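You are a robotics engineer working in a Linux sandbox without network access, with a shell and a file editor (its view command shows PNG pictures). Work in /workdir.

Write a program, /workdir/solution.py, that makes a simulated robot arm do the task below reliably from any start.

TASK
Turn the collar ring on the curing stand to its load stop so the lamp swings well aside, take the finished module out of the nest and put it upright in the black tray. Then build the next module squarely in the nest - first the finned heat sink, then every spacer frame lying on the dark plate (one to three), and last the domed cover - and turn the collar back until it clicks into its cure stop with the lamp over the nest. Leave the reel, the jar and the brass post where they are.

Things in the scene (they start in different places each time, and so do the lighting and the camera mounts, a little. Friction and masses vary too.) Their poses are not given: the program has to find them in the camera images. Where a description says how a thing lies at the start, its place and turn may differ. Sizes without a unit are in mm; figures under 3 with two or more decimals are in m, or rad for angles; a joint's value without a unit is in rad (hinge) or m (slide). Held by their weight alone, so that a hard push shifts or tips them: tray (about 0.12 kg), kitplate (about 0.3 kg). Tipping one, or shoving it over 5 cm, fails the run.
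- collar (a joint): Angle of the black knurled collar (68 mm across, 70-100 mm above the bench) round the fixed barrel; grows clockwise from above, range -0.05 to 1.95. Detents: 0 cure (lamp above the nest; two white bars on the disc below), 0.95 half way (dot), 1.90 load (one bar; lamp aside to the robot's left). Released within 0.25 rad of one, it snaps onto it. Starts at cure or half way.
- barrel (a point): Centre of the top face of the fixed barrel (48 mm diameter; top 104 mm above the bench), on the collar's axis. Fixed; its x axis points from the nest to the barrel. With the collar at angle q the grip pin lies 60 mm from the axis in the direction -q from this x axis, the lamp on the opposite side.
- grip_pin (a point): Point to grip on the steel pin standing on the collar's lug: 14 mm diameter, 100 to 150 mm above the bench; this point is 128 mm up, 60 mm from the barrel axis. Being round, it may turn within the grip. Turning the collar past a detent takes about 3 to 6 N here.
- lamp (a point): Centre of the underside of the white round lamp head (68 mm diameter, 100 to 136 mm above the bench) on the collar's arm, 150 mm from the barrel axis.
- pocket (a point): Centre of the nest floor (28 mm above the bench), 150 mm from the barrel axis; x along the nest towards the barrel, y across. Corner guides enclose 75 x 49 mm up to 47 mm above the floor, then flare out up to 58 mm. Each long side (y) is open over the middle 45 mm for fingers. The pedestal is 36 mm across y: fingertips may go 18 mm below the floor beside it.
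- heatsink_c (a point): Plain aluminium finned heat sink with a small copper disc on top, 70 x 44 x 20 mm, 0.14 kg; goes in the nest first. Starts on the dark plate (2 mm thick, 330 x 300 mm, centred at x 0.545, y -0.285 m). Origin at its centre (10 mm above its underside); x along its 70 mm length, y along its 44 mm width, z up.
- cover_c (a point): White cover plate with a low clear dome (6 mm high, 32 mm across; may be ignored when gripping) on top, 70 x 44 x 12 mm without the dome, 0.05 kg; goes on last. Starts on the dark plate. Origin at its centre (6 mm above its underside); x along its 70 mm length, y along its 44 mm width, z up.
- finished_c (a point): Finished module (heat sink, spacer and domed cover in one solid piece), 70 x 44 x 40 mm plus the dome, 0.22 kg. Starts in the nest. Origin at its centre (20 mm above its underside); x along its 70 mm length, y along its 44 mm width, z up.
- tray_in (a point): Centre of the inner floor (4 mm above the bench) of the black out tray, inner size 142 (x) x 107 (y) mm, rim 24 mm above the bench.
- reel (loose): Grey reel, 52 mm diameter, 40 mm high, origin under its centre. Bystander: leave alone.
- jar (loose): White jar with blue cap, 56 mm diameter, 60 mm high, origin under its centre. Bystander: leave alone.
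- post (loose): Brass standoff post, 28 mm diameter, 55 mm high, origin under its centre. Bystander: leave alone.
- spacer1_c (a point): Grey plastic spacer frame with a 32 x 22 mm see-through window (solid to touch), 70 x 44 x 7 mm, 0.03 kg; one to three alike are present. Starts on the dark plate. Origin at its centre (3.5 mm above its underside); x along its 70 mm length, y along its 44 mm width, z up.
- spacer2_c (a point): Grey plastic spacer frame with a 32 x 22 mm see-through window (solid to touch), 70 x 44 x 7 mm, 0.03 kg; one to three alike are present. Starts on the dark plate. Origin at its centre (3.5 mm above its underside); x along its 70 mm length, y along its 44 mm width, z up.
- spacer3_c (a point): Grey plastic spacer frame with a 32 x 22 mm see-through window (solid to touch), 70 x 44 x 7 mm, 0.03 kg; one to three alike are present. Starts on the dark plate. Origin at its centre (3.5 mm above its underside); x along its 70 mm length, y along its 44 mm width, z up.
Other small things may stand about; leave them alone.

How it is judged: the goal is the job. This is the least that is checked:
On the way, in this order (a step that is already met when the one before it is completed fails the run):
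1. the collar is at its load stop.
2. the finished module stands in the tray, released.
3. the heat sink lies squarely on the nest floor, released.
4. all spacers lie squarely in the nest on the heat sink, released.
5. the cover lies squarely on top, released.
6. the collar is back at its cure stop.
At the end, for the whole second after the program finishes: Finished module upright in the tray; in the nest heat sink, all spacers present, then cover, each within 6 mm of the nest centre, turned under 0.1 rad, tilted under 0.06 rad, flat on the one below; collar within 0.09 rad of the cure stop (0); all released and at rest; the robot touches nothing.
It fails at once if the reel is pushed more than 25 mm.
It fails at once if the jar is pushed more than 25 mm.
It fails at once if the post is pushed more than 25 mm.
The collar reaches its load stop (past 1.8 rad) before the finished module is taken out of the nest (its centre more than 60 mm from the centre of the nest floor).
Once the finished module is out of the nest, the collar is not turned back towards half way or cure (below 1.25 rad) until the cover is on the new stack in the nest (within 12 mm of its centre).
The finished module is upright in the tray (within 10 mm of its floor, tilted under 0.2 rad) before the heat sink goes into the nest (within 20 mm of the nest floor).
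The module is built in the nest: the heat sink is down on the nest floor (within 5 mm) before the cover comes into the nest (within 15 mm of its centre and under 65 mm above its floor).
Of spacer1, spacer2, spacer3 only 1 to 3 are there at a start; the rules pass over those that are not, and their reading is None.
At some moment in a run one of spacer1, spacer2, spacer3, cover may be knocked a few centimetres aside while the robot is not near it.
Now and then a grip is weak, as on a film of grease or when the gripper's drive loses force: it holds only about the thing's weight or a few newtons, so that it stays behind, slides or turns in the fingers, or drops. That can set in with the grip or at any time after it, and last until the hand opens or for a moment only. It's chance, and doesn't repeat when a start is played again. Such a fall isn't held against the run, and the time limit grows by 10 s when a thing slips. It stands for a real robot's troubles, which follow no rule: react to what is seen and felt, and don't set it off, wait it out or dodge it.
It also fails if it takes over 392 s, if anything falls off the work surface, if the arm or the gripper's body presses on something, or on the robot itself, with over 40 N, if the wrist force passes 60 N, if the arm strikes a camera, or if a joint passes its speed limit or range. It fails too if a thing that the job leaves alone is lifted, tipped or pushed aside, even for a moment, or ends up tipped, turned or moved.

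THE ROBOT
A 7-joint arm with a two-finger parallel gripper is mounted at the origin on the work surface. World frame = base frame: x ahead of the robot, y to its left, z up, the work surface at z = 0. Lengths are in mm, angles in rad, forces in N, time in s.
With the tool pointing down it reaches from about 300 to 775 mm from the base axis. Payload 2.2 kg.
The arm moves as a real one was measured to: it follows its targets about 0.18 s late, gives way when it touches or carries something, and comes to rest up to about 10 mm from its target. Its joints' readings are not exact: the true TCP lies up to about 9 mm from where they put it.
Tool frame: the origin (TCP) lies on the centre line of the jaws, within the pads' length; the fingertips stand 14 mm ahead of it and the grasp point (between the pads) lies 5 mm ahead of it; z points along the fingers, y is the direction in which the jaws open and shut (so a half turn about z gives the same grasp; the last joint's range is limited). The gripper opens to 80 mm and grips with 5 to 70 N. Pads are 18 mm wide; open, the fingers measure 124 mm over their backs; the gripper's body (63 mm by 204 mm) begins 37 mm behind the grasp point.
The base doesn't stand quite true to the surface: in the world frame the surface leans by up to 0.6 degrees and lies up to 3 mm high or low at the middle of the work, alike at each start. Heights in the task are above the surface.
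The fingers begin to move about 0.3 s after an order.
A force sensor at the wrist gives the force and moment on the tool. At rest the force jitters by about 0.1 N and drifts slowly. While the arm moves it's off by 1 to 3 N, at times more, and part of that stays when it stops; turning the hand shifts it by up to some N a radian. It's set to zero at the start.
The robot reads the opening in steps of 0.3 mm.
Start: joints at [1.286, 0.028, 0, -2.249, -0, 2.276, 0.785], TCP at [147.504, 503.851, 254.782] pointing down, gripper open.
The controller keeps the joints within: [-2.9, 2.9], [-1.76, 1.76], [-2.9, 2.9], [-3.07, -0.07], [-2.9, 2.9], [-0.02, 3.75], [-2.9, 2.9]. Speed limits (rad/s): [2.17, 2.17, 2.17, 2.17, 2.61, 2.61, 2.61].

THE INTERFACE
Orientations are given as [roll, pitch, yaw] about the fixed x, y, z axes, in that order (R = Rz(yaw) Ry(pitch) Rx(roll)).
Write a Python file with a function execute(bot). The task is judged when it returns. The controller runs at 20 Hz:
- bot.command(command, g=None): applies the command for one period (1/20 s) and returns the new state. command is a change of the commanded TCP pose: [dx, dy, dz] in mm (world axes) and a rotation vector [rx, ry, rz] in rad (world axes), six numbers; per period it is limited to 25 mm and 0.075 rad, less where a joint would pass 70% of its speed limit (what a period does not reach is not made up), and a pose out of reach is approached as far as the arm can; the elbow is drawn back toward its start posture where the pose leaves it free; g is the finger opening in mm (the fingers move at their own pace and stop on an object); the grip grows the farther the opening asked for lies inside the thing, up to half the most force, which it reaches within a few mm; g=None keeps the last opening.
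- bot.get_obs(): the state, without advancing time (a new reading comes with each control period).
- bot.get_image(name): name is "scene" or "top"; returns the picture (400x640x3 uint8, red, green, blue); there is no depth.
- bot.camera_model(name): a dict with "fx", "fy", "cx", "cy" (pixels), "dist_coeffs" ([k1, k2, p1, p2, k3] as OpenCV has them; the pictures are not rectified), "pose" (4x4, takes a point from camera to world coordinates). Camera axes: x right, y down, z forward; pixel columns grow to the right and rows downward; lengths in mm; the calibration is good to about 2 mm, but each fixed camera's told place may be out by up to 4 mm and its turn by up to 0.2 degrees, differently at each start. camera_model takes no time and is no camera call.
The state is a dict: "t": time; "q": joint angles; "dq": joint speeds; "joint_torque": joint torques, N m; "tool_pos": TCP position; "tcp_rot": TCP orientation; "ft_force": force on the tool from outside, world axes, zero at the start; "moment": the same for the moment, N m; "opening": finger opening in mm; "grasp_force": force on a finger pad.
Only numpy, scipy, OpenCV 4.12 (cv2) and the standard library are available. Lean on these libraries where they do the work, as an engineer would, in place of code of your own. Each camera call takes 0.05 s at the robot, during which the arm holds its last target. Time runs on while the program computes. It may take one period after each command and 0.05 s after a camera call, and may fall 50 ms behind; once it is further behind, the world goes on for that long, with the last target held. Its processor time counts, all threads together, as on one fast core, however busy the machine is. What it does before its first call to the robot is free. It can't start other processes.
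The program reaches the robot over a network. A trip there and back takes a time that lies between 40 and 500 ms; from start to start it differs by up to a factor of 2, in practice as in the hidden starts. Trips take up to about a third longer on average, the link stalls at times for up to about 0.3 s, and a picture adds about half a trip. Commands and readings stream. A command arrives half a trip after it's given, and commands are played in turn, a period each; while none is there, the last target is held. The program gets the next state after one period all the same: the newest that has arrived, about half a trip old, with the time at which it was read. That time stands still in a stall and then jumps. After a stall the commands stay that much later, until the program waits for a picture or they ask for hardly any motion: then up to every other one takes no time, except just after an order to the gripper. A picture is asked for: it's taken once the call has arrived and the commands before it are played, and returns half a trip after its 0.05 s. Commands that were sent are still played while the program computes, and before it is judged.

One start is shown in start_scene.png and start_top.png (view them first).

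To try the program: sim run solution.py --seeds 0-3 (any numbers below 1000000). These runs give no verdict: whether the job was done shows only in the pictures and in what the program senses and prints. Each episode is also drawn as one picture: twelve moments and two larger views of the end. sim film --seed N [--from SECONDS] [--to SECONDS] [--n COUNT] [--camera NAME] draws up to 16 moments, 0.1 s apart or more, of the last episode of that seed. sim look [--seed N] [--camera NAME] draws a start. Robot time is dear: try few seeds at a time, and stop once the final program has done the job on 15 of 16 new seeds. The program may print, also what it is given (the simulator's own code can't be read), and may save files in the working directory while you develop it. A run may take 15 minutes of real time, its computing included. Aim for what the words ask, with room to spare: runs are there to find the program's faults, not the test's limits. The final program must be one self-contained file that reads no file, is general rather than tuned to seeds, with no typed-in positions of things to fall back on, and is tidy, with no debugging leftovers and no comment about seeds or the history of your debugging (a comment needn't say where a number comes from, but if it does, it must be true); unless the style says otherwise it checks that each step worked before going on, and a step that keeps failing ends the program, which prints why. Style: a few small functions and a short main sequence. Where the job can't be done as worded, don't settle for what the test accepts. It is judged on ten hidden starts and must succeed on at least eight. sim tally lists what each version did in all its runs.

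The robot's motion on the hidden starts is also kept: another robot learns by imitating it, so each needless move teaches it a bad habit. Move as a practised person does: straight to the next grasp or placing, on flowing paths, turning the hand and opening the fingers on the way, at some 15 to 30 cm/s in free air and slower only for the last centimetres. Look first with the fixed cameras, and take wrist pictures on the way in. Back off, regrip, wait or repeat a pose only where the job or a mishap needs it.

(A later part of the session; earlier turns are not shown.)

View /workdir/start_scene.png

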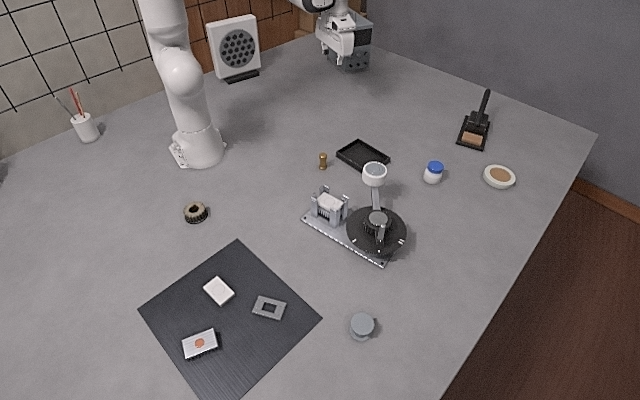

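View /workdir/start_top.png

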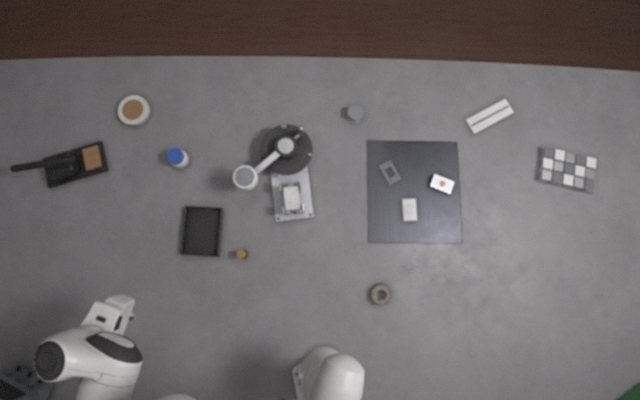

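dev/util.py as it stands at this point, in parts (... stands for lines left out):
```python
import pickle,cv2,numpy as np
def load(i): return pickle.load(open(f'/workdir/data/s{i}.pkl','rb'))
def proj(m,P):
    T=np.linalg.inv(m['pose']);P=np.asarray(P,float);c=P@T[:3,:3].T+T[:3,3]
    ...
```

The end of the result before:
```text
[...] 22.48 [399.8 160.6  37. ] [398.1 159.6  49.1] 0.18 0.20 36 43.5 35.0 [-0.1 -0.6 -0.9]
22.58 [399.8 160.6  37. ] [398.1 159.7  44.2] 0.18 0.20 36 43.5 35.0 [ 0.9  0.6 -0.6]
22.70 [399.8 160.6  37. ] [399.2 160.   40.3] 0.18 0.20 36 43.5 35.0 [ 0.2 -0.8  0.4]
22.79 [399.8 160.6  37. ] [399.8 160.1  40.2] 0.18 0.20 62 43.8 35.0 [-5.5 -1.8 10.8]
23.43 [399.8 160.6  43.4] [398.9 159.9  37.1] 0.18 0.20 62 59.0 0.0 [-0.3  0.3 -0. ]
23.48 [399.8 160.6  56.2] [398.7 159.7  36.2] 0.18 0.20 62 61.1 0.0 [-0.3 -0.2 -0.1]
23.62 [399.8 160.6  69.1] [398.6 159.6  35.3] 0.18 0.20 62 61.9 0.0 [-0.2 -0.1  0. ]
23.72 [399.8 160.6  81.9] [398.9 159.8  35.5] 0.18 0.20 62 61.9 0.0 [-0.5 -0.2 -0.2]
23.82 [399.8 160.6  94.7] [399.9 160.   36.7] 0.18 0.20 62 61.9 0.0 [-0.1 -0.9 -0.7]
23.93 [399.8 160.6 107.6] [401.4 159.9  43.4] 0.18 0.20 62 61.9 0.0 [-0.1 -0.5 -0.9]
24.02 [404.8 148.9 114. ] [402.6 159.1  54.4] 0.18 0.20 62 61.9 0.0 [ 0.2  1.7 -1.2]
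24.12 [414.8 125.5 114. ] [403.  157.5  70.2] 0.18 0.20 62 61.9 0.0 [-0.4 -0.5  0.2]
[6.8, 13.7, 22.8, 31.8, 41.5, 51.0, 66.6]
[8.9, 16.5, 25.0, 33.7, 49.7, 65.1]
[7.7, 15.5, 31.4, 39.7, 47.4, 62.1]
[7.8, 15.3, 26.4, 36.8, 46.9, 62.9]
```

```bash
cd /workdir/dev; cat vision.py arm.py > m.py; cat > refit.py <<'E'
from m import *
import pickle,glob
np.set_printoptions(precision=3,suppress=True,linewidth=200)
A=[];b=[]
for f in (90161,91863,91780,91862,89213):
    L=pickle.load(open(f'../data/run_{f}.pkl','rb'))[1];G=np.array([l[0] for l in L])
    for i in range(22,len(L)):
        g,w,wd,o,p,s=L[i]
        if np.ptp(G[i-18:i+1,[0,1,3]],axis=0).max()<.01 and (np.diff(G[i-22:i+1,2])<=1e-6).all() and 4<p[2]-g[2]<40 and o['dq'][1]>.02:
            J=kinematics(o['q'])[1];W=J.copy();W[:2]+=.12*np.array([J[4],-J[3]]);M=J@np.linalg.inv(JOINT_SPRING+W.T@WRIST_SPRING@W)
            R=Rotation.from_euler('xyz',o['tcp_rot']).as_matrix();s=L[i-10][5]
            e=np.r_[(g-p)[:2],-R[1,2]*150,R[0,2]*150,(g-p)[3]*150];M=M[[0,1,3,4,5]]*np.array([1e3,1e3,150,150,150])[:,None]
            A.append(np.c_[M*s,M]);b.append(e)
A=np.array(A);b=np.array(b);lam=np.r_[[15]*7,[15]*7];lam[[1,8]]=200
x=np.linalg.lstsq(np.r_[A.reshape(-1,14),np.diag(lam)],np.r_[b.ravel(),np.zeros(14)],rcond=None)[0];r=b-A@x
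print(len(b),b.mean(0),b.std(0),r.mean(0),r.std(0));print(FRICTION+x[:7],TORQUE_BIAS+x[7:])
E
python3 refit.py
```

```text
744 [ 1.322  0.22  -0.116 -0.256 -2.731] [0.935 1.281 0.544 0.368 0.936] [-0.089  0.021  0.084 -0.044 -0.076] [0.918 0.943 0.552 0.326 0.907]
[0.781 1.551 0.343 1.202 1.119 0.508 0.583] [-0.577 -0.069 -0.535  0.122  0.399 -0.022  0.484]
```

```bash
cd /workdir/dev; sed -i 's/(g-p)\[3\]\*150/((g-p)[3]+.021)*150/' refit.py; python3 refit.py; cat vision.py | sed -n 1,330p >/dev/null; cat > occl.py <<'E'
from m import *
import pickle
from util import save
ims=[]
for f in (90161,91863,91780):
    (m,sh),L=pickle.load(open(f'../data/run_{f}.pkl','rb'));ims.append(np.hstack([sh[k][2][:, 120:520] for k in (2,3,6,7)]))
save('z',np.vstack(ims))
E
python3 occl.py
```

View /workdir/pics/z.png

```text
744 [ 1.322  0.22  -0.116 -0.256  0.419] [0.935 1.281 0.544 0.368 0.936] [-0.096  0.08   0.009 -0.042  0.013] [0.913 0.949 0.552 0.328 0.892]
[0.841 1.551 0.328 1.199 1.148 0.508 0.575] [-0.122 -0.069 -0.252  0.125  0.103 -0.022 -0.185]
```

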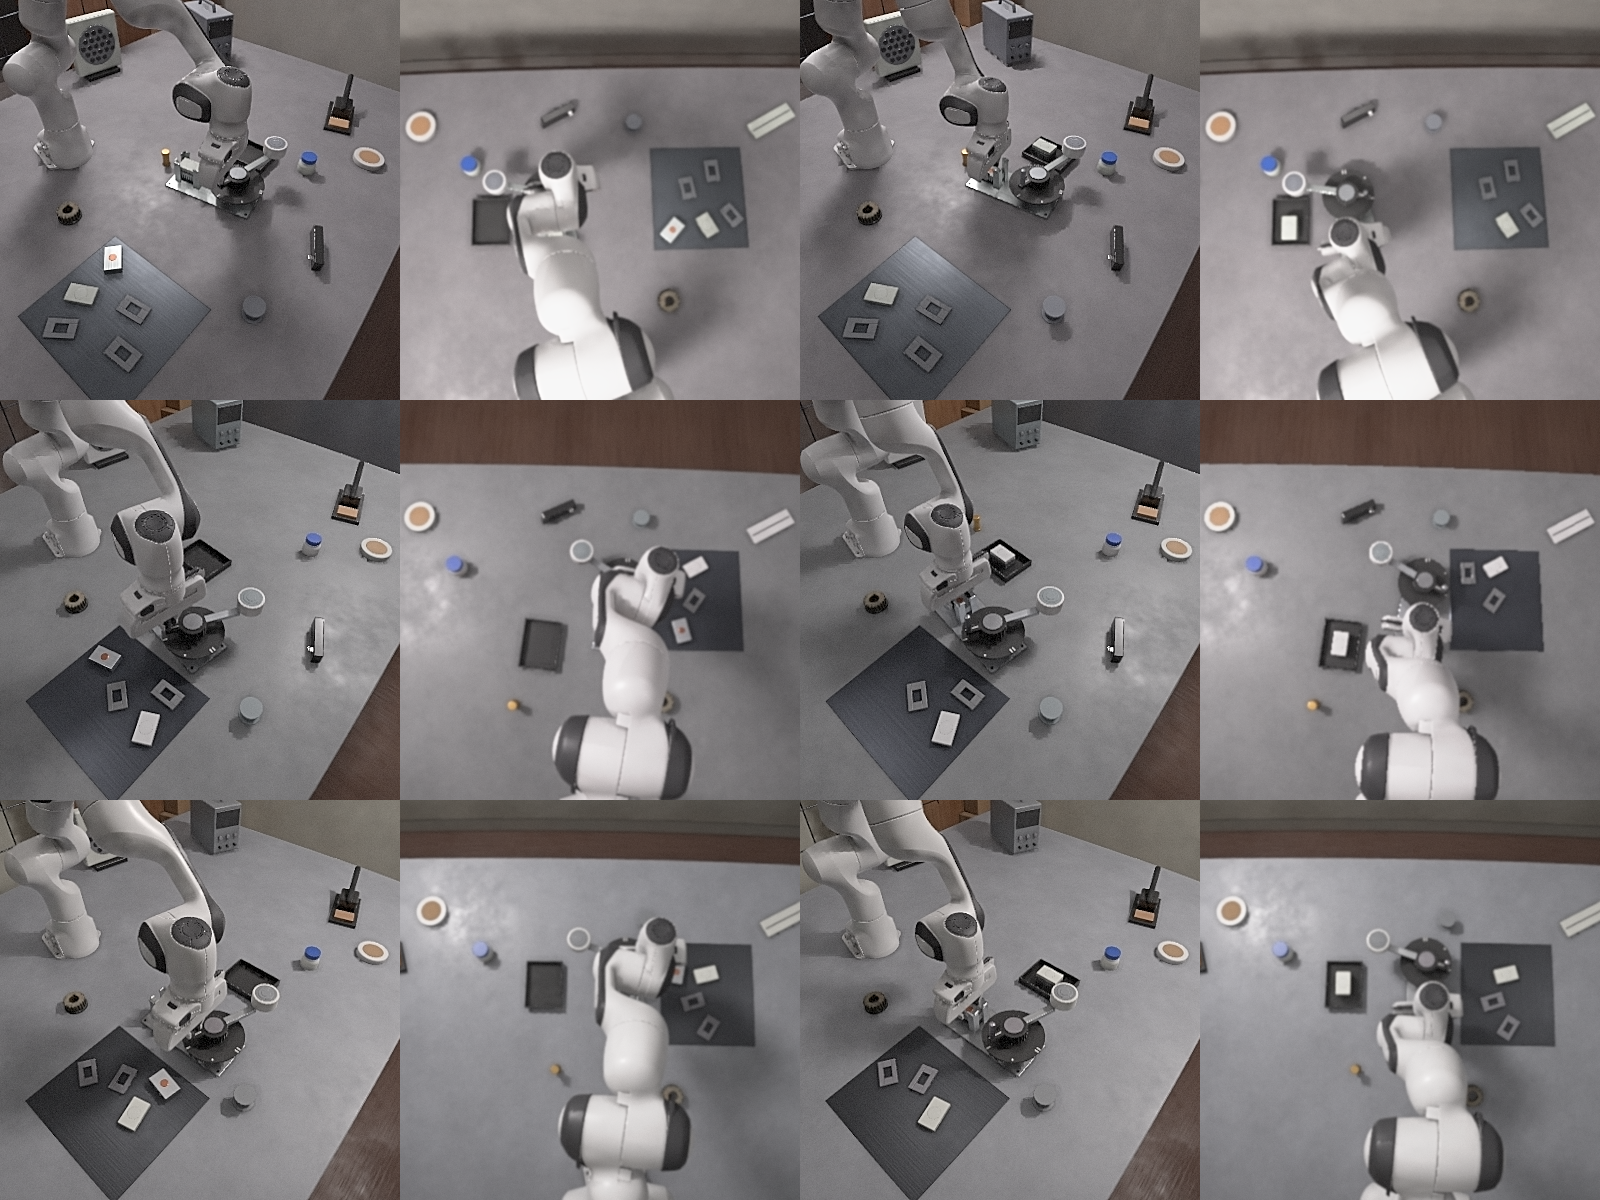

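```bash
cd /workdir; cat > solution.py <<'E'
"""Swap the finished module on the curing stand for a newly stacked one.

Things are located by fitting their outlines to the edges in both fixed cameras.  Their poses are
(x, y, yaw) in the bench frame, in mm and rad.  The hand flies on low arches over what stands in
its way, and every grip and placing is checked by feel; a mishap leads to a new look and a new try.
"""
from collections import deque, namedtuple
from dataclasses import dataclass

import cv2
import numpy as np
from scipy.optimize import least_squares
from scipy.spatial.transform import Rotation

# ---------------------------------------------------------------- the things

PLATE_POSE, PLATE_SIZE = np.array([545.0, -285.0, 0.0]), np.array([330.0, 300.0])
LENGTH, WIDTH, WINDOW = 70.0, 44.0, (32.0, 22.0)
HEIGHT = {"heat sink": 20.0, "spacer": 7.0, "cover": 12.0, "module": 40.0}
CURE, HALF_WAY, LOAD = 0.0, 0.95, 1.90
PIN_RADIUS, PIN_WIDTH, PIN_HEIGHT, LAMP_RADIUS = 60.0, 14.0, 128.0, 150.0
TRAY_INSIDE = np.array([142.0, 107.0])
PLATE_TOP, TRAY_FLOOR, BASE_TOP, DISC_TOP = 2.0, 4.0, 10.0, 66.0
NEST_FLOOR, FLARE_FOOT, GUIDE_TOP = 28.0, 75.0, 86.0


class Failure(Exception):
    """A step that cannot be completed."""


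class Mishap(Exception):
    """A try that went wrong and can be repeated after a fresh look."""


@dataclass(eq=False)
class Part:
    kind: str
    pose: np.ndarray
    floor: float


def turn(points, angle):
    """Points (2-D or 3-D) turned about the z axis."""
    out = np.array(points, float)
    c, s = np.cos(angle), np.sin(angle)
    out[..., :2] = out[..., :2] @ np.array([[c, s], [-s, c]])
    return out


def wrap(angle, period=2 * np.pi):
    return (angle + period / 2) % period - period / 2


def distance(a, b):
    return np.linalg.norm(a[..., :2] - b[..., :2], axis=-1)


def around(pose, reach):
    """An area (x from, x to, y from, y to) round a place."""
    (x, y), (dx, dy) = pose[:2], np.broadcast_to(reach, 2)
    return x - dx, x + dx + 1, y - dy, y + dy + 1


# An outline has one row per edge point: x, y, z, the outward normal, the contrast (+1 brighter
# inside, -1 darker inside, 0 either) and the height of a like-coloured wall below the point.

def circle(radius, z, contrast=0, centre=(0, 0), count=40, wall=0):
    a = np.linspace(0, 2 * np.pi, count, endpoint=False)
    normal = np.c_[np.cos(a), np.sin(a), 0 * a]
    return np.c_[normal * radius + [*centre, z], normal, np.tile([contrast, wall], (count, 1))]


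def rectangle(length, width, z, contrast=0, centre=(0, 0), step=4.0, wall=0):
    rows = []
    for nx, ny in ((1, 0), (0, 1), (-1, 0), (0, -1)):
        out, half = (length / 2, width / 2) if nx else (width / 2, length / 2)
        for t in np.linspace(3 - half, half - 3, int(2 * half / step)):
            rows.append((centre[0] + nx * out - ny * t, centre[1] + ny * out + nx * t, z,
                         nx, ny, 0, contrast, wall))
    return np.array(rows)


def placed(outline, pose):
    return np.hstack([turn(outline[:, :3], pose[2]) + [pose[0], pose[1], 0],
                      turn(outline[:, 3:6], pose[2]), outline[:, 6:]])


def part_outline(kind, floor):
    top = floor + HEIGHT[kind]
    if kind == "spacer":
        return np.r_[rectangle(LENGTH, WIDTH, top), rectangle(*WINDOW, top, step=3)]
    return rectangle(LENGTH, WIDTH, top, 1)


def stand_base_outline():
    """What shows the stand's yaw and does not turn: its base plate, bolts and detent marks."""
    in_view = (BASE_EDGE[:, 0] < -90) | (BASE_EDGE[:, 1] < -45)
    bolts = [circle(4, BASE_TOP, -1, xy, 8) for xy in ((-200, -50), (-200, 50), (55, -50))]
    bars = [placed(rectangle(12, width, DISC_TOP + 0.5, 1, (73, 0), step=2), (0, 0, -angle))
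            for angle, width in ((CURE, 12), (LOAD, 6))]
    dot = placed(circle(3.5, DISC_TOP + 0.5, 1, (73, 0), 8), (0, 0, -HALF_WAY))
    return np.vstack([BASE_EDGE[in_view], *bolts, *bars, dot])


# Sizes that the task does not state were measured in the camera pictures.
PLATE = rectangle(*PLATE_SIZE, PLATE_TOP, step=8)
TRAY = rectangle(148, 113, 24, -1, step=6, wall=24)
HUB = np.r_[circle(24, 104, 1), circle(78.5, DISC_TOP, -1, count=70, wall=6)]
LAMP = np.r_[circle(27, 137.5, -1, (-LAMP_RADIUS, 0)), circle(34, 136, 1, (-LAMP_RADIUS, 0))]
BASE_EDGE = rectangle(275, 120, BASE_TOP, 0, (-72.5, 0), step=6)
BASE = stand_base_outline()
STAND_BULK = np.r_[BASE_EDGE[::2], circle(79, DISC_TOP), circle(34, 104, count=16),
                   rectangle(94, 68, GUIDE_TOP, centre=(-LAMP_RADIUS, 0), step=10)]
COLLAR_BULK = np.r_[circle(8, 150, centre=(PIN_RADIUS, 0), count=8),
                    circle(34, 138, centre=(-LAMP_RADIUS, 0), count=16),
                    rectangle(100, 20, 115, centre=(-75, 0), step=10)]

# ---------------------------------------------------------------- vision

BESIDE_PLATE = (280, 780, -180, 520)
WITHIN_REACH = (280, 760, -520, 480)
CELL = 2.5
ALL_YAWS = np.arange(-np.pi / 2, np.pi / 2, np.pi / 26)
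PART_SCORE = 0.5
# The usual correction of the scene and the top camera (mm, mrad), and the weight of that prior.
CAMERA_BIAS = np.array([1.0, 1.8, 0.1, -3.5, 0.9, -1.3, -1.2, 1.5, 3.1, -1.8, -0.2, 1.2])
CAMERA_TRUST = 0.4


class Camera:
    """A fixed camera and its latest picture."""

    def __init__(self, name, model):
        self.name = name
        self.told_pose = np.array(model["pose"], float)
        self.focal = np.array([model["fx"], model["fy"]])
        self.centre = np.array([model["cx"], model["cy"]])
        self.radial = np.array(model["dist_coeffs"])[[0, 1, 4]]
        self.correct(np.zeros(6))

    def correct(self, correction):
        """Shift (mm) and turn (mrad) the camera from its told pose."""
        self.correction = correction
        self.position = self.told_pose[:3, 3] + correction[:3]
        self.rotation = cv2.Rodrigues(correction[3:] / 1000)[0] @ self.told_pose[:3, :3]

    def show(self, picture):
        self.rgb = picture.astype(np.float32)
        self.grey = np.sqrt(cv2.cvtColor(self.rgb, cv2.COLOR_RGB2GRAY) + 10)

    def project(self, points):
        c = (points - self.position) @ self.rotation
        xy = c[..., :2] / c[..., 2:]
        r2 = xy[..., :1] ** 2 + xy[..., 1:] ** 2
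        k1, k2, k3 = self.radial
        return xy * (1 + r2 * (k1 + r2 * (k2 + r2 * k3))) * self.focal + self.centre

    def silhouette(self, outline, shift=(0, 0)):
        """The outline's points, moved to the foot of each wall that faces the camera."""
        points = outline[..., :3].copy()
        facing = ((self.position[:2] - shift - points[..., :2]) * outline[..., 3:5]).sum(-1) > 0
        points[..., 2] -= outline[..., 7] * facing
        return points

    def on_plane(self, image, places, z):
        """The image as it falls on the given places of a level plane."""
        return sample(image, self.project(np.dstack([places, np.full(places.shape[:2], z)])))

    def misfit_to_edges(self, outline, reach):
        """Find the edges near an outline; return a function giving its weighted pixel errors."""
        points, contrast = self.silhouette(outline), outline[:, 6:7]
        pixels = self.project(points)
        along = self.project(points + turn(outline[:, 3:6], np.pi / 2)) - pixels
        normal = turn(along, np.pi / 2) / np.linalg.norm(along, axis=1, keepdims=True)
        steps = np.arange(-reach - 0.5, reach + 0.51, 0.25)
        profile = sample(self.grey, pixels[:, None] + steps[:, None] * normal[:, None])
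        drop = profile[:, :-4] - profile[:, 4:]
        drop = np.where(contrast == 0, abs(drop), drop * contrast)
        best = drop.argmax(1)
        seen = (best > 0) & (best < drop.shape[1] - 1)
        seen &= ((pixels > 3) & (pixels < np.flip(self.grey.shape) - 4)).all(1)
        strength = np.clip(drop.max(1), 0, None) * seen
        weight = normal * (strength / (strength + 0.3))[:, None]
        edge, lowered = pixels + steps[2 + best, None] * normal, points - outline[:, :3]
        return lambda moved: ((self.project(moved[:, :3] + lowered) - edge) * weight).sum(1)


def sample(image, pixels):
    return cv2.remap(image, pixels.astype(np.float32), None, cv2.INTER_CUBIC,
                     borderMode=cv2.BORDER_REPLICATE)


def grid(area, step):
    return np.dstack(np.mgrid[area[0]:area[1]:step, area[2]:area[3]:step])


def edge_field(camera, places, z, signed):
    """Edge directions on a level plane, as two images; unsigned ones have their angle doubled."""
    flat = camera.on_plane(camera.grey, places, z)
    fall = (cv2.Sobel(flat, cv2.CV_32F, 0, 1) + 1j * cv2.Sobel(flat, cv2.CV_32F, 1, 0)) / -8
    size = abs(fall) + 1e-6
    field = (fall if signed else fall * fall / size) / (size + 0.15)
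    return field.real.astype(np.float32), field.imag.astype(np.float32)


def match(camera, outline, area, yaws, step):
    """How well the picture's edges follow the outline (up to 1), by yaw and place in the area."""
    rim = int(np.hypot(outline[:, 0], outline[:, 1]).max() / step) + 2
    rows, columns = grid(area, step).shape[:2]
    places = np.dstack(np.mgrid[-rim:rows + rim, -rim:columns + rim]) * step + [area[0], area[2]]
    middle, fields = places.mean((0, 1)), {}
    score = np.zeros((len(yaws), rows, columns), np.float32)
    for total, yaw in zip(score, yaws):
        turned = placed(outline, (0, 0, yaw))
        points = camera.silhouette(turned, middle)
        cells = np.rint(points[:, :2] / step).astype(int) + rim
        for (i, j), z, (nx, ny, _, contrast) in zip(cells.tolist(), points[:, 2].tolist(),
                                                    turned[:, 3:7].tolist()):
            key = z, contrast != 0
            if key not in fields:
                fields[key] = edge_field(camera, places, *key)
            wanted = complex(nx, ny) * (contrast or complex(nx, ny))
            for field, weight in zip(fields[key], (wanted.real, wanted.imag)):
                cv2.scaleAdd(field[i:i + rows, j:j + columns], weight, total, total)
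    return score / len(outline)


def best_pose(score, area, yaws, step):
    k, i, j = np.unravel_index(score.argmax(), score.shape)
    return np.array([area[0] + i * step, area[2] + j * step, yaws[k]])


def refine(cameras, outline, pose, reaches=(2.0, 1.25)):
    """The pose near the given one that lays the outline best on the edges."""
    def errors(p, start=pose):
        rows = placed(outline, p)
        return np.concatenate([misfit(rows) for misfit in misfits] + [0.01 * (p - start)])

    for reach in reaches:
        misfits = [camera.misfit_to_edges(placed(outline, pose), reach) for camera in cameras]
        pose = least_squares(errors, pose, loss="soft_l1", f_scale=0.3, x_scale=[1, 1, 0.02],
                             max_nfev=6).x
    return pose


def find_fixture(cameras, outline, yaws, step, what):
    score = np.mean([match(camera, outline, BESIDE_PLATE, yaws, step) for camera in cameras], 0)
    if score.max() < 0.25:
        raise Failure(f"cannot find the {what}")
    return refine(cameras, outline, best_pose(score, BESIDE_PLATE, yaws, step), (2.5, 1.25))


def register(cameras, reaches, stand=()):
    """Correct the cameras' poses until both see the plate where it is, and the stand, if given as
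    (x, y, yaw, collar angle), in one place.  Returns the refined stand."""
    def scene(p):
        rows = [placed(PLATE, PLATE_POSE)]
        if len(stand):
            rows += [placed(np.r_[HUB, BASE], p[12:15]), placed(LAMP, (*p[12:14], p[14] - p[15]))]
        return np.vstack(rows)

    def adopt(p):
        for camera, correction in zip(cameras, p[:12].reshape(2, 6)):
            camera.correct(correction)

    def errors(p):
        adopt(p)
        rows = scene(p)
        pixels = np.concatenate([misfit(rows) for misfit in misfits])
        return np.r_[pixels / np.sqrt(0.3 + abs(pixels)), (p[:12] - CAMERA_BIAS) * CAMERA_TRUST]

    fit = np.concatenate([camera.correction for camera in cameras] + [stand])
    for reach in reaches:
        misfits = [camera.misfit_to_edges(scene(fit), reach) for camera in cameras]
        fit = least_squares(errors, fit, x_scale="jac", max_nfev=5).x
        adopt(fit)
    return fit[12:]


def find_yaw(cameras, outline, place):
    """The yaw at which an outline with a known origin fits the edges; None if that is unclear."""
    yaws = np.arange(-np.pi, np.pi, 0.02)
    rows = np.array([placed(outline, (*place[:2], yaw)) for yaw in yaws])
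    score = 0
    for camera in cameras:
        points = camera.silhouette(rows)
        inner, outer = (sample(camera.grey, camera.project(points + d * rows[..., 3:6]))
                        for d in (-2, 2))
        drop = np.where(rows[..., 6] == 0, abs(inner - outer), (inner - outer) * rows[..., 6])
        score += (drop / (abs(drop) + 0.4)).mean(1)
    yaw = yaws[score.argmax()]
    return yaw if score.max() > 1.3 * score[abs(wrap(yaws - yaw)) > 0.25].max() else None


def find_stand(cameras):
    """Register the cameras; return the stand's pose (origin on the barrel) and the collar angle."""
    register(cameras, (5.0, 2.0))
    hub = find_fixture(cameras, HUB, [0.0], 3.0, "curing stand")
    yaw, lamp = find_yaw(cameras, BASE, hub), find_yaw(cameras, LAMP, hub)
    if yaw is None or lamp is None:
        raise Failure("cannot make out how the stand and its lamp are turned")
    fit = register(cameras, (2.0, 1.25), (*hub[:2], yaw, wrap(yaw - lamp)))
    return fit[:3], fit[3]


def copper(cameras, area, z):
    """How copper-coloured each place of the area is, from 0 to 1."""
    colours = [cv2.blur(c.on_plane(c.rgb, grid(area, CELL), z), (5, 5)) for c in cameras]
    tint = np.max([(rgb[..., 0] - rgb[..., 2]) / (rgb[..., 0] + 20) for rgb in colours], 0)
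    return np.clip(tint / 0.25, 0, 1)


def part_scores(cameras, kind, floor, area, yaws):
    """Each camera's match scores for a part; the window and the copper tell the kinds apart."""
    top = floor + HEIGHT[kind]

    def scores(outline):
        return np.array([match(camera, outline, area, yaws, CELL) for camera in cameras])

    views = scores(rectangle(LENGTH, WIDTH, top, int(kind != "spacer"), step=7))
    if kind == "spacer":
        return np.minimum(views, scores(rectangle(*WINDOW, top, step=5)))
    if kind == "cover":
        views -= 0.7 * np.clip(scores(rectangle(*WINDOW, top, step=5)) - 0.25, 0, 1)
    tint = copper(cameras, area, top)
    return views - 0.5 * (1 - tint if kind == "heat sink" else tint)


def find_parts(cameras, kind, floor, area, known=(), most=1, yaws=ALL_YAWS, both=False):
    """Up to `most` parts of a kind lying flat in the area, other than the known ones.

    One good view will do, since the arm or glare may spoil the other, unless `both` are asked for.
    """
    views = part_scores(cameras, kind, floor, area, yaws)
    score = (views.mean(0) + (views.min(0) if both else views.max(0))) / 2
    places, parts = grid(area, CELL), []
    while len(parts) < most:
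        for other in [*known, *parts]:
            score[:, distance(places, other.pose) < WIDTH - 4] = 0
        if score.max() < (0.85 if both else 1) * PART_SCORE:
            break
        fits = views.reshape(len(cameras), -1)[:, score.argmax()]
        clear_views = [camera for camera, fit in zip(cameras, fits) if fit > 0.75 * fits.max()]
        pose = refine(clear_views, part_outline(kind, floor), best_pose(score, area, yaws, CELL))
        parts.append(Part(kind, pose, floor))
    return parts


# ---------------------------------------------------------------- the arm

PERIOD, TIP = 0.05, 14.0
FAST, BRISK, CAREFUL, GENTLE, TURN_RATE = 260.0, 130.0, 60.0, 25.0, 1.0  # mm/s, rad/s
BLOCKED_FORCE, FIRM_GRIP = 9.0, 15.0
BLEND = np.hanning(11)[1:-1] / np.hanning(11).sum()
TO_MM = np.array([1000, 1000, 1000, 1, 1, 1])
JOINT_STRIDE = 0.6 * PERIOD * np.array([2.17, 2.17, 2.17, 2.17, 2.61, 2.61, 2.61])
# Link offsets (m) and twists of the seven joints, up to the TCP.
LINKS = list(zip([0, 0, 0, 0.0825, -0.0825, 0, 0.088], [0.333, 0, 0.316, 0, 0.384, 0, 0.2056],
                 np.pi / 2 * np.array([0, -1, 1, 1, -1, 1, 1])))
# The arm as springs and dampers at the joints and the wrist (SI units), fitted to logged motion.
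JOINT_SPRING = np.diag([40, 30, 50, 25, 35, 25, 10])
JOINT_DAMPER = np.diag([4, 6.5, 5, 6.5, 3, 2.2, 1.6])
WRIST_SPRING = np.diag([550, 550, 550, 22, 22, 22])
WRIST_DAMPER = np.diag([43, 43, 43, 2.7, 2.7, 2.7])
WRIST_MASS = np.diag([7, 7, 7, 0, 0, 0])
WRIST_HEIGHT = 0.12
FRICTION = np.array([0.84, 1.55, 0.33, 1.2, 1.15, 0.51, 0.57])
TORQUE_BIAS = np.array([-0.12, -0.07, -0.25, 0.12, 0.10, -0.02, -0.18])
ALLOWED_LAG = 0.05
# Hand-eye calibration from touching the bench and from placings seen by the cameras: the arm's
# reading less the true x, y, z and yaw, as factors of (1, x in m, y in m).
READING_ERROR = np.array([[4.5, 2.7, 1.8], [1.9, -2.1, 8.3], [3.3, 7.0, 6.0], [0.021, 0, 0]])


def reading_error(pose):
    return READING_ERROR @ [1, pose[0] / 1000, pose[1] / 1000]


def kinematics(q):
    """The TCP's frame and Jacobian (in m) at the given joint angles."""
    frame, axes, origins = np.eye(4), [], []
    for (a, d, twist), angle in zip(LINKS, q):
        c, s, ct, st = np.cos(angle), np.sin(angle), np.cos(twist), np.sin(twist)
        frame = frame @ [[c, -s, 0, a], [s * ct, c * ct, -st, -st * d],
                         [s * st, c * st, ct, ct * d], [0, 0, 0, 1]]
        axes.append(frame[:3, 2])
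        origins.append(frame[:3, 3])
    return frame, np.vstack([np.cross(axes, frame[:3, 3] - origins).T, np.transpose(axes)])


def jacobian_at(tcp, yaw, q):
    """The Jacobian with the TCP at the given place, pointing down, in the posture nearest q."""
    down = Rotation.from_euler("xyz", [np.pi, 0, yaw])
    frame, jacobian = kinematics(q)
    for _ in range(2):
        twist = (down * Rotation.from_matrix(frame[:3, :3].T)).as_rotvec()
        q = q + np.linalg.pinv(jacobian, 0.02) @ np.r_[tcp / 1000 - frame[:3, 3], twist]
        frame, jacobian = kinematics(q)
    return jacobian


class Arm:
    """Steers the fingertips, pointing down, by poses (x, y, z, yaw) in the bench frame.

    `goal` runs along straight lines.  The arm is sent a running mean of it, which rounds the
    corners, plus the lead that its soft, sticky joints need in order to keep to the path.
    """

    def __init__(self, bot):
        self.bot = bot
        self.read(bot.get_obs())
        self.goal = self.pose
        self.sent = np.r_[self.state["tool_pos"], 0, 0, self.state["tcp_rot"][2]]
        self.targets = deque([self.sent] * len(BLEND), maxlen=len(BLEND))
        self.sliding, self.velocity = np.zeros(7), np.zeros(6)
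        self.width, self.held = self.opening, None

    def read(self, state):
        axes = Rotation.from_euler("xyz", state["tcp_rot"]).as_matrix()
        reading = np.r_[state["tool_pos"] + TIP * axes[:, 2], state["tcp_rot"][2]]
        self.state, self.pose = state, reading - reading_error(reading)
        self.force, self.opening = np.array(state["ft_force"]), state["opening"]

    def lead(self, jacobian, rates, velocity):
        """How far the target must stand off for the springs to beat friction, drag and inertia."""
        wrist = jacobian.copy()
        wrist[:2] += WRIST_HEIGHT * np.array([jacobian[4], -jacobian[3]])
        self.sliding = np.clip(self.sliding + rates * PERIOD / 0.006, -1, 1)
        push = WRIST_DAMPER @ velocity + WRIST_MASS @ (velocity - self.velocity) / PERIOD
        self.velocity = velocity
        torque = FRICTION * self.sliding + TORQUE_BIAS + JOINT_DAMPER @ rates + wrist.T @ push
        stretch = np.linalg.solve(JOINT_SPRING + wrist.T @ WRIST_SPRING @ wrist, torque)
        return (jacobian @ stretch - ALLOWED_LAG * velocity) * TO_MM

    def step(self, change=np.zeros(4)):
        """Shift the goal and run one control period, watching the thing that is held."""
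        self.goal = self.goal + change
        x, y, z, yaw = self.goal + reading_error(self.goal)
        tcp = np.array([x, y, z + TIP])
        jacobian = jacobian_at(tcp, yaw, np.array(self.state["q"]))
        inverse = np.linalg.pinv(jacobian, 0.02)
        velocity = np.r_[change[:3], 0, 0, change[3]] / TO_MM / PERIOD
        self.targets.append(np.r_[tcp, 0, 0, yaw] + self.lead(jacobian, inverse @ velocity, velocity))
        stride = BLEND @ np.array(self.targets) - self.sent
        stride /= max(1, np.linalg.norm(stride[:3]) / 24, np.linalg.norm(stride[3:]) / 0.072,
                      np.max(abs(inverse @ (stride / TO_MM)) / JOINT_STRIDE))
        old, new = (Rotation.from_euler("zxy", p[[5, 3, 4]]) for p in (self.sent, self.sent + stride))
        self.sent = self.sent + stride
        self.read(self.bot.command(np.r_[stride[:3], (new * old.inv()).as_rotvec()], self.width))
        if self.held and abs(self.opening - self.held) > 4:
            self.held = None
            raise Mishap("it slipped from the fingers")

    def line(self, to, speed):
        """The goal's steps, one per period, to the given pose."""
        way = np.array(to, float) - self.goal
        count = int(np.ceil(max(np.linalg.norm(way[:3]) / speed, abs(way[3]) / TURN_RATE) / PERIOD))
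        return [way / max(count, 1)] * count

    def move(self, to, speed):
        for change in self.line(to, speed):
            self.step(change)

    def wait(self, seconds, until=lambda: False):
        """Keep the goal for a while, or until a condition is met; return whether it is."""
        for _ in range(round(seconds / PERIOD)):
            if until():
                return True
            self.step()
        return until()

    def stop(self):
        """Drop what is left of the present move and stay where the hand is."""
        self.goal = np.r_[self.pose[:3], self.goal[3]]
        self.velocity = np.zeros(6)
        self.targets.clear()
        x, y, z, yaw = self.goal + reading_error(self.goal)
        self.targets.extend([np.array([x, y, z + TIP, 0, 0, yaw])] * len(BLEND))

    def lower(self, legs, slack):
        """Go straight down by legs of (height, speed), stopping at resistance; then wait until the
        hand is within `slack` of the last height or has come to rest."""
        for z, speed in legs:
            for change in self.line([*self.goal[:2], min(z, self.goal[2]), self.goal[3]], speed):
                self.step(change)
                if self.force[2] > BLOCKED_FORCE:
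                    return self.stop()
        heights = {}

        def ended():
            heights[self.state["t"]] = self.pose[2]
            resting = len(heights) > 12 and np.ptp(list(heights.values())[-8:]) < 0.3
            return resting or self.pose[2] < self.goal[2] + slack or self.force[2] > 2 * BLOCKED_FORCE

        self.wait(3.0, ended)
        if self.force[2] > 2 * BLOCKED_FORCE:
            self.stop()

    def is_firm(self, size):
        return abs(self.opening - size) < 2.5 and self.state["grasp_force"] > FIRM_GRIP

    def grip(self, size):
        """Close on a thing of the given size; if it is there but feels loose, grip it anew."""
        for _ in range(2):
            opened, self.width = self.width, size - 8
            if self.wait(1.8, lambda: self.is_firm(size)):
                self.held = size
                return
            if abs(self.opening - size) > 2.5:
                raise Mishap(f"the fingers closed to {self.opening:.0f} mm, not {size:.0f} mm")
            self.release(opened)
            self.await_open()
        raise Mishap("the grip stays weak")

    def release(self, width, ease=0.0):
        """Order the fingers open, easing off the downward push."""
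        self.held, self.width = None, width
        self.step(np.array([0, 0, ease, 0]))

    def await_open(self):
        if not self.wait(2.0, lambda: self.opening > self.width - 8):
            raise Failure("the fingers do not open")


# ---------------------------------------------------------------- the cell

# How far above a part's underside the fingertips grip it.  The heat sink is taken near its top,
# so that the gripper's body clears the nest's guides.
GRIP_HEIGHT = {"heat sink": 13.0, "spacer": 2.0, "cover": 3.0, "module": 22.0}
OPENING = {WIDTH: 62.0, LENGTH: 80.0, PIN_WIDTH: 40.0}  # before and after a grip of that size
PRESS, SEATED = 1.5, 3.0
TRIES = 6

# A held part: its centre's offset along the pads, its underside's depth below the fingertips and
# the size that is gripped.
Hold = namedtuple("Hold", "along hang size")


class Cell:
    """The robot, its cameras and what is known about the things on the bench."""

    def __init__(self, bot):
        self.bot = bot
        self.cameras = [Camera(name, bot.camera_model(name)) for name in ("scene", "top")]
        self.look()
        self.stand, self.collar = find_stand(self.cameras)
        self.nest = self.stand + np.r_[turn([-LAMP_RADIUS, 0], self.stand[2]), 0]
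        self.stack_top = NEST_FLOOR
        self.tray = find_fixture(self.cameras, TRAY[::2], np.arange(-1.6, 1.5, 0.1), 5.0, "tray")
        self.loose = []
        for kind, most in (("heat sink", 1), ("spacer", 3), ("cover", 1)):
            found = find_parts(self.cameras, kind, PLATE_TOP, around(PLATE_POSE, PLATE_SIZE / 2),
                               self.loose, most)
            if not found:
                raise Failure(f"cannot find a {kind} on the plate")
            self.loose += found
        self.arm = Arm(bot)

    def look(self):
        for camera in self.cameras:
            camera.show(self.bot.get_image(camera.name))

    def pin(self, collar):
        """The hand's pose on the pin; it turns with the collar, square to the nest at LOAD."""
        yaw = self.stand[2] - collar
        return np.r_[self.stand[:2] + turn([PIN_RADIUS, 0], yaw), PIN_HEIGHT - 7, yaw + LOAD]

    def hand_yaw(self, yaw):
        """Of the two hand yaws that give the same grasp, the one nearer to the nest's."""
        return self.nest[2] + wrap(yaw - self.nest[2], np.pi)

    def obstacles(self, without=None):
        """Points (x, y, top height) on what stands in the hand's way."""
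        rows = [placed(STAND_BULK, self.stand), placed(TRAY[::2], self.tray),
                placed(COLLAR_BULK, self.stand - [0, 0, self.collar])]
        rows += [placed(rectangle(LENGTH + 1, WIDTH + 1, p.floor + HEIGHT[p.kind], step=8), p.pose)
                 for p in self.loose if p is not without]
        return np.vstack(rows)[:, :3]


# The hand and its load are boxes: half sizes along x and y, and underside above the fingertips.
BODY_BOX = (32, 102, 46)


def finger_boxes(opening):
    return [(10, opening / 2 + 13, 0), (13, opening / 2 + 22, 19)]


def load_box(hold):
    return (LENGTH + WIDTH - hold.size) / 2, hold.size / 2, -hold.hang


def lowest(obstacles, poses, boxes, margin):
    """For each hand pose (x, y, yaw), the least fingertip height that clears the obstacles."""
    poses = np.atleast_2d(poses)
    dx, dy = (obstacles[:, k] - poses[:, k, None] for k in (0, 1))
    c, s = np.cos(poses[:, 2:]), np.sin(poses[:, 2:])
    x, y = abs(c * dx + s * dy), abs(c * dy - s * dx)
    return np.max([np.where((x < hx + margin) & (y < hy + margin), obstacles[:, 2] - up, 0).max(1)
                   for hx, hy, up in boxes], 0)


def travel(cell, to, width=None, part=None, hold=None):
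    """Lift, then fly on a low arch to just above the pose `to`, setting the fingers on the way."""
    arm = cell.arm
    shares = np.linspace(0, 1, 31)
    poses = arm.goal + shares[:, None] * (np.array(to) - arm.goal)
    boxes = [BODY_BOX, *finger_boxes(max(arm.opening, width or 0))] + ([load_box(hold)] if hold else [])
    heights = lowest(cell.obstacles(part if hold else None), poses[:, [0, 1, 3]], boxes, 18) + 28
    heights[[0, -1]] = np.maximum(heights[[0, -1]], [arm.goal[2], to[2] + 45])
    poses[:, 2] = heights
    arm.move(poses[0], BRISK)
    arm.width = width or arm.width
    k = 0
    while k < len(shares) - 1:
        slopes = (heights[k + 1:] - heights[k]) / (shares[k + 1:] - shares[k])
        k += 1 + np.flatnonzero(slopes > slopes.max() - 1e-6)[-1]
        arm.move(poses[k], FAST)


def take(cell, pose, size):
    """Bring the open hand down round a thing and grip it."""
    travel(cell, pose, OPENING[size])
    cell.arm.lower([(pose[2] + 28, BRISK), (pose[2], CAREFUL)], 2.5)
    if cell.arm.pose[2] > pose[2] + 3.5:
        raise Mishap("a finger landed on something")
    cell.arm.grip(size)


def pick(cell, part, size=WIDTH):
    """Grip a part across its width or along its length."""
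    arm = cell.arm
    yaw = cell.hand_yaw(part.pose[2] + (size == LENGTH) * np.pi / 2)
    take(cell, np.r_[part.pose[:2], part.floor + GRIP_HEIGHT[part.kind], yaw], size)
    return Hold(turn(part.pose[:2] - arm.pose[:2], -arm.pose[3])[0], arm.pose[2] - part.floor, size)


def set_down(cell, part, hold, pose, floor):
    """Carry the held part down onto a floor; return how far above it the part came to rest."""
    z = floor + hold.hang
    travel(cell, np.r_[pose[:2] - turn([hold.along, 0], pose[2]), z, pose[2]], None, part, hold)
    if cell.arm.goal[2] > z + 90:
        cell.arm.lower([(z + 70, BRISK), (z + 6, CAREFUL), (z - PRESS, GENTLE)], PRESS + 1.5)
    else:
        cell.arm.lower([(z + 6, CAREFUL), (z - PRESS, GENTLE)], PRESS + 1.5)
    return cell.arm.pose[2] - z


def let_go(arm, hold, gap):
    """Release a part that has been set down, provided that it feels seated."""
    if gap > SEATED:
        raise Mishap(f"it touched down {gap:.0f} mm early")
    if not arm.is_firm(hold.size):
        raise Mishap("it felt loose in the fingers")
    arm.release(OPENING[hold.size], PRESS)


def step_back(cell):
    """Open, draw the hand up and towards the base, out of the cameras' way, and look."""
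    arm = cell.arm
    arm.release(max(arm.width, OPENING[WIDTH]) if arm.held != LENGTH else OPENING[LENGTH], PRESS)
    arm.await_open()
    bearing = np.arctan2(arm.goal[1], arm.goal[0])
    arm.move([*arm.goal[:2], max(arm.goal[2], 190), arm.goal[3]], FAST)
    arm.move([*turn([320, 0], bearing + (0.5 if bearing < 0.25 else -0.5)), 220, cell.nest[2]], FAST)
    arm.wait(0.4)
    cell.look()


# ---------------------------------------------------------------- keeping track of the parts

def find_again(cell, part, known, far=False):
    """Update a part's pose from the latest pictures; return whether it was seen."""
    places = [(PLATE_TOP, around(PLATE_POSE, PLATE_SIZE / 2 + 50), False)]
    if far:
        places += [(0.0, WITHIN_REACH, True), (BASE_TOP, around(cell.nest, 120), True),
                   (DISC_TOP, around(cell.stand, 80), True)]
    done = [Part("stack", cell.nest, NEST_FLOOR)]
    for floor, area, both in places:
        for seen in find_parts(cell.cameras, part.kind, floor, area, known + done, both=both):
            print(f"the {part.kind} lies {distance(seen.pose, part.pose):.0f} mm from where it was")
            on_plate = (abs(seen.pose[:2] - PLATE_POSE[:2]) < PLATE_SIZE / 2 + 15).all()
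            part.pose, part.floor = seen.pose, floor if on_plate or floor > PLATE_TOP else 0.0
            return True
    return False


def in_place(cell, part):
    seen = find_parts(cell.cameras, part.kind, part.floor, around(part.pose, CELL), yaws=part.pose[2:])
    return bool(seen) and distance(seen[0].pose, part.pose) < 2.5


def all_seen(cell):
    """Follow any waiting part that has been moved; return whether none is missing."""
    known = [part for part in cell.loose if in_place(cell, part)]
    for part in cell.loose:
        if part not in known and find_again(cell, part, known):
            known.append(part)
    return len(known) == len(cell.loose)


def check_waiting_parts(cell):
    """While the fingers open, see whether the parts on the plate still lie where they did."""
    if cell.loose:
        cell.look()
        if not all_seen(cell):
            step_back(cell)
            if not all_seen(cell):
                raise Failure("a part has gone from the plate")
    cell.arm.await_open()


# ---------------------------------------------------------------- the collar

def crank(cell, target):
    """Take the pin, carry it round the barrel to the target angle and let go."""
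    arm = cell.arm
    take(cell, cell.pin(cell.collar), PIN_WIDTH)
    count = int(abs(target - cell.collar) / (TURN_RATE * PERIOD)) + 2
    for angle in np.linspace(cell.collar, target, count)[1:]:
        arm.step(cell.pin(angle) - arm.goal)
        if np.linalg.norm(arm.force) > 30:
            arm.stop()
            raise Mishap("it resists")
    if not arm.wait(1.5, lambda: distance(arm.pose, arm.goal) < 0.12 * PIN_RADIUS):
        raise Mishap("it stopped short")
    arm.release(OPENING[PIN_WIDTH])


def turn_collar(cell, target):
    for _ in range(TRIES):
        try:
            crank(cell, target)
            cell.look()
            lamp = find_yaw(cell.cameras, LAMP, cell.stand)
            if lamp is None:
                raise Mishap("the lamp is hidden")
        except Mishap as mishap:
            print(f"turning the collar: {mishap}")
            step_back(cell)
            lamp = find_yaw(cell.cameras, LAMP, cell.stand)
            if lamp is None:
                raise Failure("cannot see the lamp") from None
        cell.arm.await_open()
        cell.collar = wrap(cell.stand[2] - lamp)
        if abs(cell.collar - target) < 0.15:
            cell.collar = target
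            return
    raise Failure("the collar does not reach its stop")


# ---------------------------------------------------------------- the finished module

def spot_in_tray(cell):
    """A pose for the module, as near the tray's middle as the lamp leaves room for the hand."""
    spots = np.array([(*(cell.tray[:2] + turn([x, y], cell.tray[2])), cell.hand_yaw(cell.tray[2]) + d)
                      for d in (0, -0.4, 0.4) for y in (0, -12, 12) for x in (0, -12, 12, -22, 22)])
    needed = lowest(cell.obstacles(), spots, [BODY_BOX], 20)
    return spots[np.maximum(needed, GRIP_HEIGHT["module"]).argmin()]


def stands_in_tray(cell, module):
    rim = placed(part_outline("module", 0), module.pose)[:, :2]
    return (abs(turn(rim - cell.tray[:2], -cell.tray[2])) < TRAY_INSIDE / 2 + 3).all()


def find_module(cell):
    for floor, area, yaws in ((TRAY_FLOOR, around(cell.tray, 70), ALL_YAWS),
                              (NEST_FLOOR, around(cell.nest, CELL), cell.nest[2:]),
                              (0.0, WITHIN_REACH, ALL_YAWS),
                              (BASE_TOP, around(cell.nest, 120), ALL_YAWS)):
        for module in find_parts(cell.cameras, "module", floor, area, cell.loose, yaws=yaws,
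                                 both=floor != NEST_FLOOR):
            return module
    raise Failure("the module is nowhere to be seen standing upright")


def unload(cell):
    module = Part("module", cell.nest, NEST_FLOOR)
    for _ in range(TRIES):
        try:
            hold = pick(cell, module)
            let_go(cell.arm, hold, set_down(cell, module, hold, spot_in_tray(cell), TRAY_FLOOR))
            return
        except Mishap as mishap:
            print(f"unloading the module: {mishap}")
            step_back(cell)
        module = find_module(cell)
        if stands_in_tray(cell, module):
            return
    raise Failure("the module does not get into the tray")


# ---------------------------------------------------------------- the new module

def room(cell, part, size):
    """Whether there is room at the part for the gripper's body, and for its open fingers."""
    pose = part.pose + [0, 0, (size == LENGTH) * np.pi / 2]
    obstacles, z = cell.obstacles(part), part.floor + GRIP_HEIGHT[part.kind]
    return (lowest(obstacles, pose, [BODY_BOX], 5)[0] < z - 1,
            lowest(obstacles, pose, finger_boxes(OPENING[size]), 0)[0] < z)


def put_on_plate(cell, part, hold, margin):
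    """Set the held part down on the nearest spot of the plate where it can be gripped across."""
    arm = cell.arm
    places = grid(around(PLATE_POSE, PLATE_SIZE / 2 - 45), 12).reshape(-1, 2)
    spots = np.array([(x, y, arm.goal[3] + d) for x, y in places for d in (-0.5, 0, 0.5)])
    across = spots + [0, 0, (hold.size == LENGTH) * np.pi / 2]
    obstacles, z = cell.obstacles(part), PLATE_TOP + GRIP_HEIGHT[part.kind]
    free = lowest(obstacles, spots, [BODY_BOX, *finger_boxes(OPENING[hold.size]), load_box(hold)], margin) < z
    free &= lowest(obstacles, across, [BODY_BOX, *finger_boxes(OPENING[WIDTH])], 12) < z
    if not free.any():
        raise Failure(f"no room on the plate for the {part.kind}")
    cost = distance(spots, arm.goal) + 40 * abs(spots[:, 2] - arm.goal[3])
    gap = set_down(cell, part, hold, spots[np.where(free, cost, np.inf).argmin()], PLATE_TOP)
    part.pose = np.r_[arm.pose[:2] + turn([hold.along, 0], arm.pose[3]),
                      arm.pose[3] + (hold.size == LENGTH) * np.pi / 2]
    part.floor = PLATE_TOP
    let_go(arm, hold, gap)
    arm.await_open()


def take_back(cell, part, hold):
    """Return a part that sits badly in the fingers to the plate, to be looked at and gripped anew."""
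    cell.arm.move([*cell.arm.goal[:2], GUIDE_TOP + 60, cell.arm.goal[3]], BRISK)
    put_on_plate(cell, part, hold, 20)
    raise Mishap("it sat askew and is back on the plate")


def into_nest(cell, part):
    """One try at putting a part on the stack, moving it into the clear first if need be."""
    if room(cell, part, WIDTH) < room(cell, part, LENGTH):
        put_on_plate(cell, part, pick(cell, part, LENGTH), 8)
    if not room(cell, part, WIDTH)[0]:
        raise Failure(f"no room for the hand at the {part.kind}")
    hold = pick(cell, part)
    gap = set_down(cell, part, hold, cell.nest, cell.stack_top)
    if gap > max(SEATED, FLARE_FOOT - 3 - cell.stack_top):
        take_back(cell, part, hold)
    let_go(cell.arm, hold, gap)


def feel_in_nest(cell, part):
    """Press on the stack to learn whether a part that got away lies flat on top of it."""
    arm, top = cell.arm, cell.stack_top + HEIGHT[part.kind]
    travel(cell, np.r_[cell.nest[:2], top, cell.nest[2]], 28.0)
    arm.lower([(top - 5.5, GENTLE)], 1.0)
    arm.wait(0.5)
    excess = arm.pose[2] - top
    if excess < -2.5:
        raise Failure(f"the {part.kind} is neither in the nest nor to be seen lying flat")
    if excess > 2.5:
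        z = max(top + excess - 10, cell.stack_top + GRIP_HEIGHT[part.kind])
        take(cell, np.r_[cell.nest[:2], z, cell.nest[2]], WIDTH)
        take_back(cell, part, Hold(0.0, GRIP_HEIGHT[part.kind], WIDTH))


def add_to_stack(cell, kind):
    part = max((p for p in cell.loose if p.kind == kind),
               key=lambda p: (room(cell, p, WIDTH), p.pose[1]))
    others, in_sight = [p for p in cell.loose if p is not part], True
    for _ in range(TRIES):
        try:
            (into_nest if in_sight else feel_in_nest)(cell, part)
            cell.loose, cell.stack_top = others, cell.stack_top + HEIGHT[kind]
            return
        except Mishap as mishap:
            print(f"stacking the {kind}: {mishap}")
            step_back(cell)
        in_sight = find_again(cell, part, [p for p in others if in_place(cell, p)], far=True)
    raise Failure(f"the {kind} does not get into the nest")


def execute(bot):
    try:
        cell = Cell(bot)
        spacers = sum(part.kind == "spacer" for part in cell.loose)
        turn_collar(cell, LOAD)
        unload(cell)
        for kind in ["heat sink"] + ["spacer"] * spacers + ["cover"]:
            check_waiting_parts(cell)
            add_to_stack(cell, kind)
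        cell.arm.await_open()
        turn_collar(cell, CURE)
        cell.arm.move(cell.arm.goal + [0, 0, 70, 0], BRISK)
        cell.arm.wait(0.7)
        print(f"done: the new module has {spacers} spacer(s) and the lamp is over it")
    except Failure as failure:
        print(f"stopped: {failure}")
E
cat > dev/wrap.py <<'E'

LOG=[];_step=Arm.step;_set=set_down;_pick=pick;_execute=execute;_grip=Arm.grip;ST={'n':0,'k':None,'plan':{}}
def step(s,*a):
    try:_step(s,*a)
    finally:LOG.append((s.goal,s.sent,s.width,s.state,s.pose,s.sliding))
Arm.step=step
def grip(s,size):
    _grip(s,size);ST['n']+=1;ST['k']=ST['plan'].get(ST['n']);ST['size']=size
Arm.grip=grip
def set_down(cell,part,*a):
    g=_set(cell,part,*a);A=cell.arm;print('  seat %.1f'%A.state['t'],part.kind,(A.pose-A.goal).round(2),round(g,1),A.force.round(1));return g
def execute(bot):
    import pickle
    shots=[]
    class P:
        def __getattr__(s,n): return getattr(bot,n)
        def get_image(s,n):
            im=bot.get_image(n);shots.append((n,len(LOG),im));return im
        def command(s,c,g):
            if ST['k'] is not None:
                ST['k']-=1
                if ST['k']==0:print('  inject at grip',ST['n'],LOG[-1][0].round())
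                if -4<ST['k']<=0:g=ST['size']+3
            return bot.command(c,g)
    m={n:bot.camera_model(n) for n in('scene','top')};key=int(m['scene']['pose'][0,3]*100);name='/workdir/data/run_%d.pkl'%key;print(name)
    ST['plan']=PLAN.get(key,{})
    try:_execute(P())
    finally: pickle.dump(((m,shots),LOG),open(name,'wb'))
E
python3 - <<'E'
import pickle
print({i:int(pickle.load(open(f'/workdir/data/s{i}.pkl','rb'))['scene_m']['pose'][0,3]*100) for i in range(16)})
E
(cat solution.py dev/wrap.py; echo "PLAN={}") > dev/try.py; sim run dev/try.py --seeds 10-13
```

```text
{0: 89928, 1: 90161, 2: 91863, 3: 91780, 4: 91468, 5: 90476, 6: 90075, 7: 89213, 8: 93011, 9: 90804, 10: 90281, 11: 89438, 12: 90554, 13: 92530, 14: 91862, 15: 90190}
seed 10: ran (51.92 s, 0.31 s of it while the program computed)
  peaks (forces smoothed over 0.04 s; joint_speed as a share of its limit): {'wrist_N': 9.9, 'joint_speed': 0.49}
  printed:
    /workdir/data/run_90281.pkl
      seat 15.9 module [ 1.62 -1.28  3.19  0.  ] 1.7 [-1.  -0.5  2.6]
      seat 25.1 heat sink [-0.08  0.07  2.    0.  ] 0.5 [-3.4 -0.3 14.3]
    the spacer lies 43 mm from where it was
      seat 33.6 spacer [0.98 0.06 2.17 0.  ] 0.7 [-4.  -0.6  5.3]
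      seat 42.2 cover [-0.08  0.03  2.62  0.  ] 1.1 [ 0.2 -0.  -0.4]
    done: the new module has 1 spacer(s) and the lamp is over it
seed 11: ran (55.58 s, 0.19 s of it while the program computed)
  peaks (forces smoothed over 0.04 s; joint_speed as a share of its limit): {'wrist_N': 9.64, 'joint_speed': 0.5}
  printed:
    /workdir/data/run_89438.pkl
      seat 14.7 module [ 0.  0.  0. -0.] 1.0 [-11.1  -5.6  35.9]
      seat 24.0 heat sink [-0.13  0.65  1.89  0.  ] 0.4 [ 0.   0.5 -1.9]
      seat 30.5 spacer [ 1.17  1.1   2.88 -0.01] 1.4 [0.2 0.6 0. ]
      seat 38.0 spacer [0.48 0.24 1.83 0.  ] 0.3 [-4.   2.  14.9]
    the cover lies 52 mm from where it was
      seat 45.7 cover [-0.79 -1.07  2.7   0.  ] 1.2 [-0.3 -0.  -0.6]
    done: the new module has 1 spacer(s) and the lamp is over it
seed 12: ran (73.44 s, 0.18 s of it while the program computed)
  peaks (forces smoothed over 0.04 s; joint_speed as a share of its limit): {'wrist_N': 11.39, 'joint_speed': 0.46}
  printed:
    /workdir/data/run_90554.pkl
      seat 14.6 module [0. 0. 0. 0.] 1.2 [-5.6 -8.5 27.8]
      seat 25.1 heat sink [ 0.59 -0.72  2.72  0.  ] 1.2 [-1.7 -0.3  5.1]
    the spacer lies 55 mm from where it was
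      seat 34.6 spacer [ 0.1  -0.18  2.58  0.  ] 1.1 [-3.6 -1.   4.6]
      seat 44.0 spacer [-0.56 -0.3   2.93  0.  ] 1.4 [-3.3  0.   5.4]
      seat 54.0 spacer [-0.3   0.42  2.74  0.  ] 1.2 [-2.6 -0.7  3.9]
      seat 63.1 cover [ 0.87 -2.2   2.69  0.  ] 1.2 [-5.7  0.4 12. ]
    done: the new module has 3 spacer(s) and the lamp is over it
seed 13: ran (52.99 s, 0.3 s of it while the program computed)
  peaks (forces smoothed over 0.04 s; joint_speed as a share of its limit): {'wrist_N': 11.7, 'joint_speed': 0.47}
  printed:
    /workdir/data/run_92530.pkl
      seat 14.8 module [ 1.86 -0.77  3.74  0.01] 2.2 [-0.5 -0.9  3.5]
      seat 25.6 heat sink [ 0.71 -1.99  2.49  0.  ] 1.0 [-1.9 -0.5  4.3]
      seat 34.8 spacer [ 0.38 -0.03  2.75  0.  ] 1.3 [-0.4  0.5  0.4]
      seat 43.0 cover [-0.22  0.51  2.8  -0.01] 1.3 [ 0.3  0.4 -0.1]
    done: the new module has 1 spacer(s) and the lamp is over it
seed 10 drawn, picture: /workdir/pics/film_31_10.png
seed 11 drawn, picture: /workdir/pics/film_31_11.png
seed 12 drawn, picture: /workdir/pics/film_31_12.png
seed 13 drawn, picture: /workdir/pics/film_31_13.png
4 run
```

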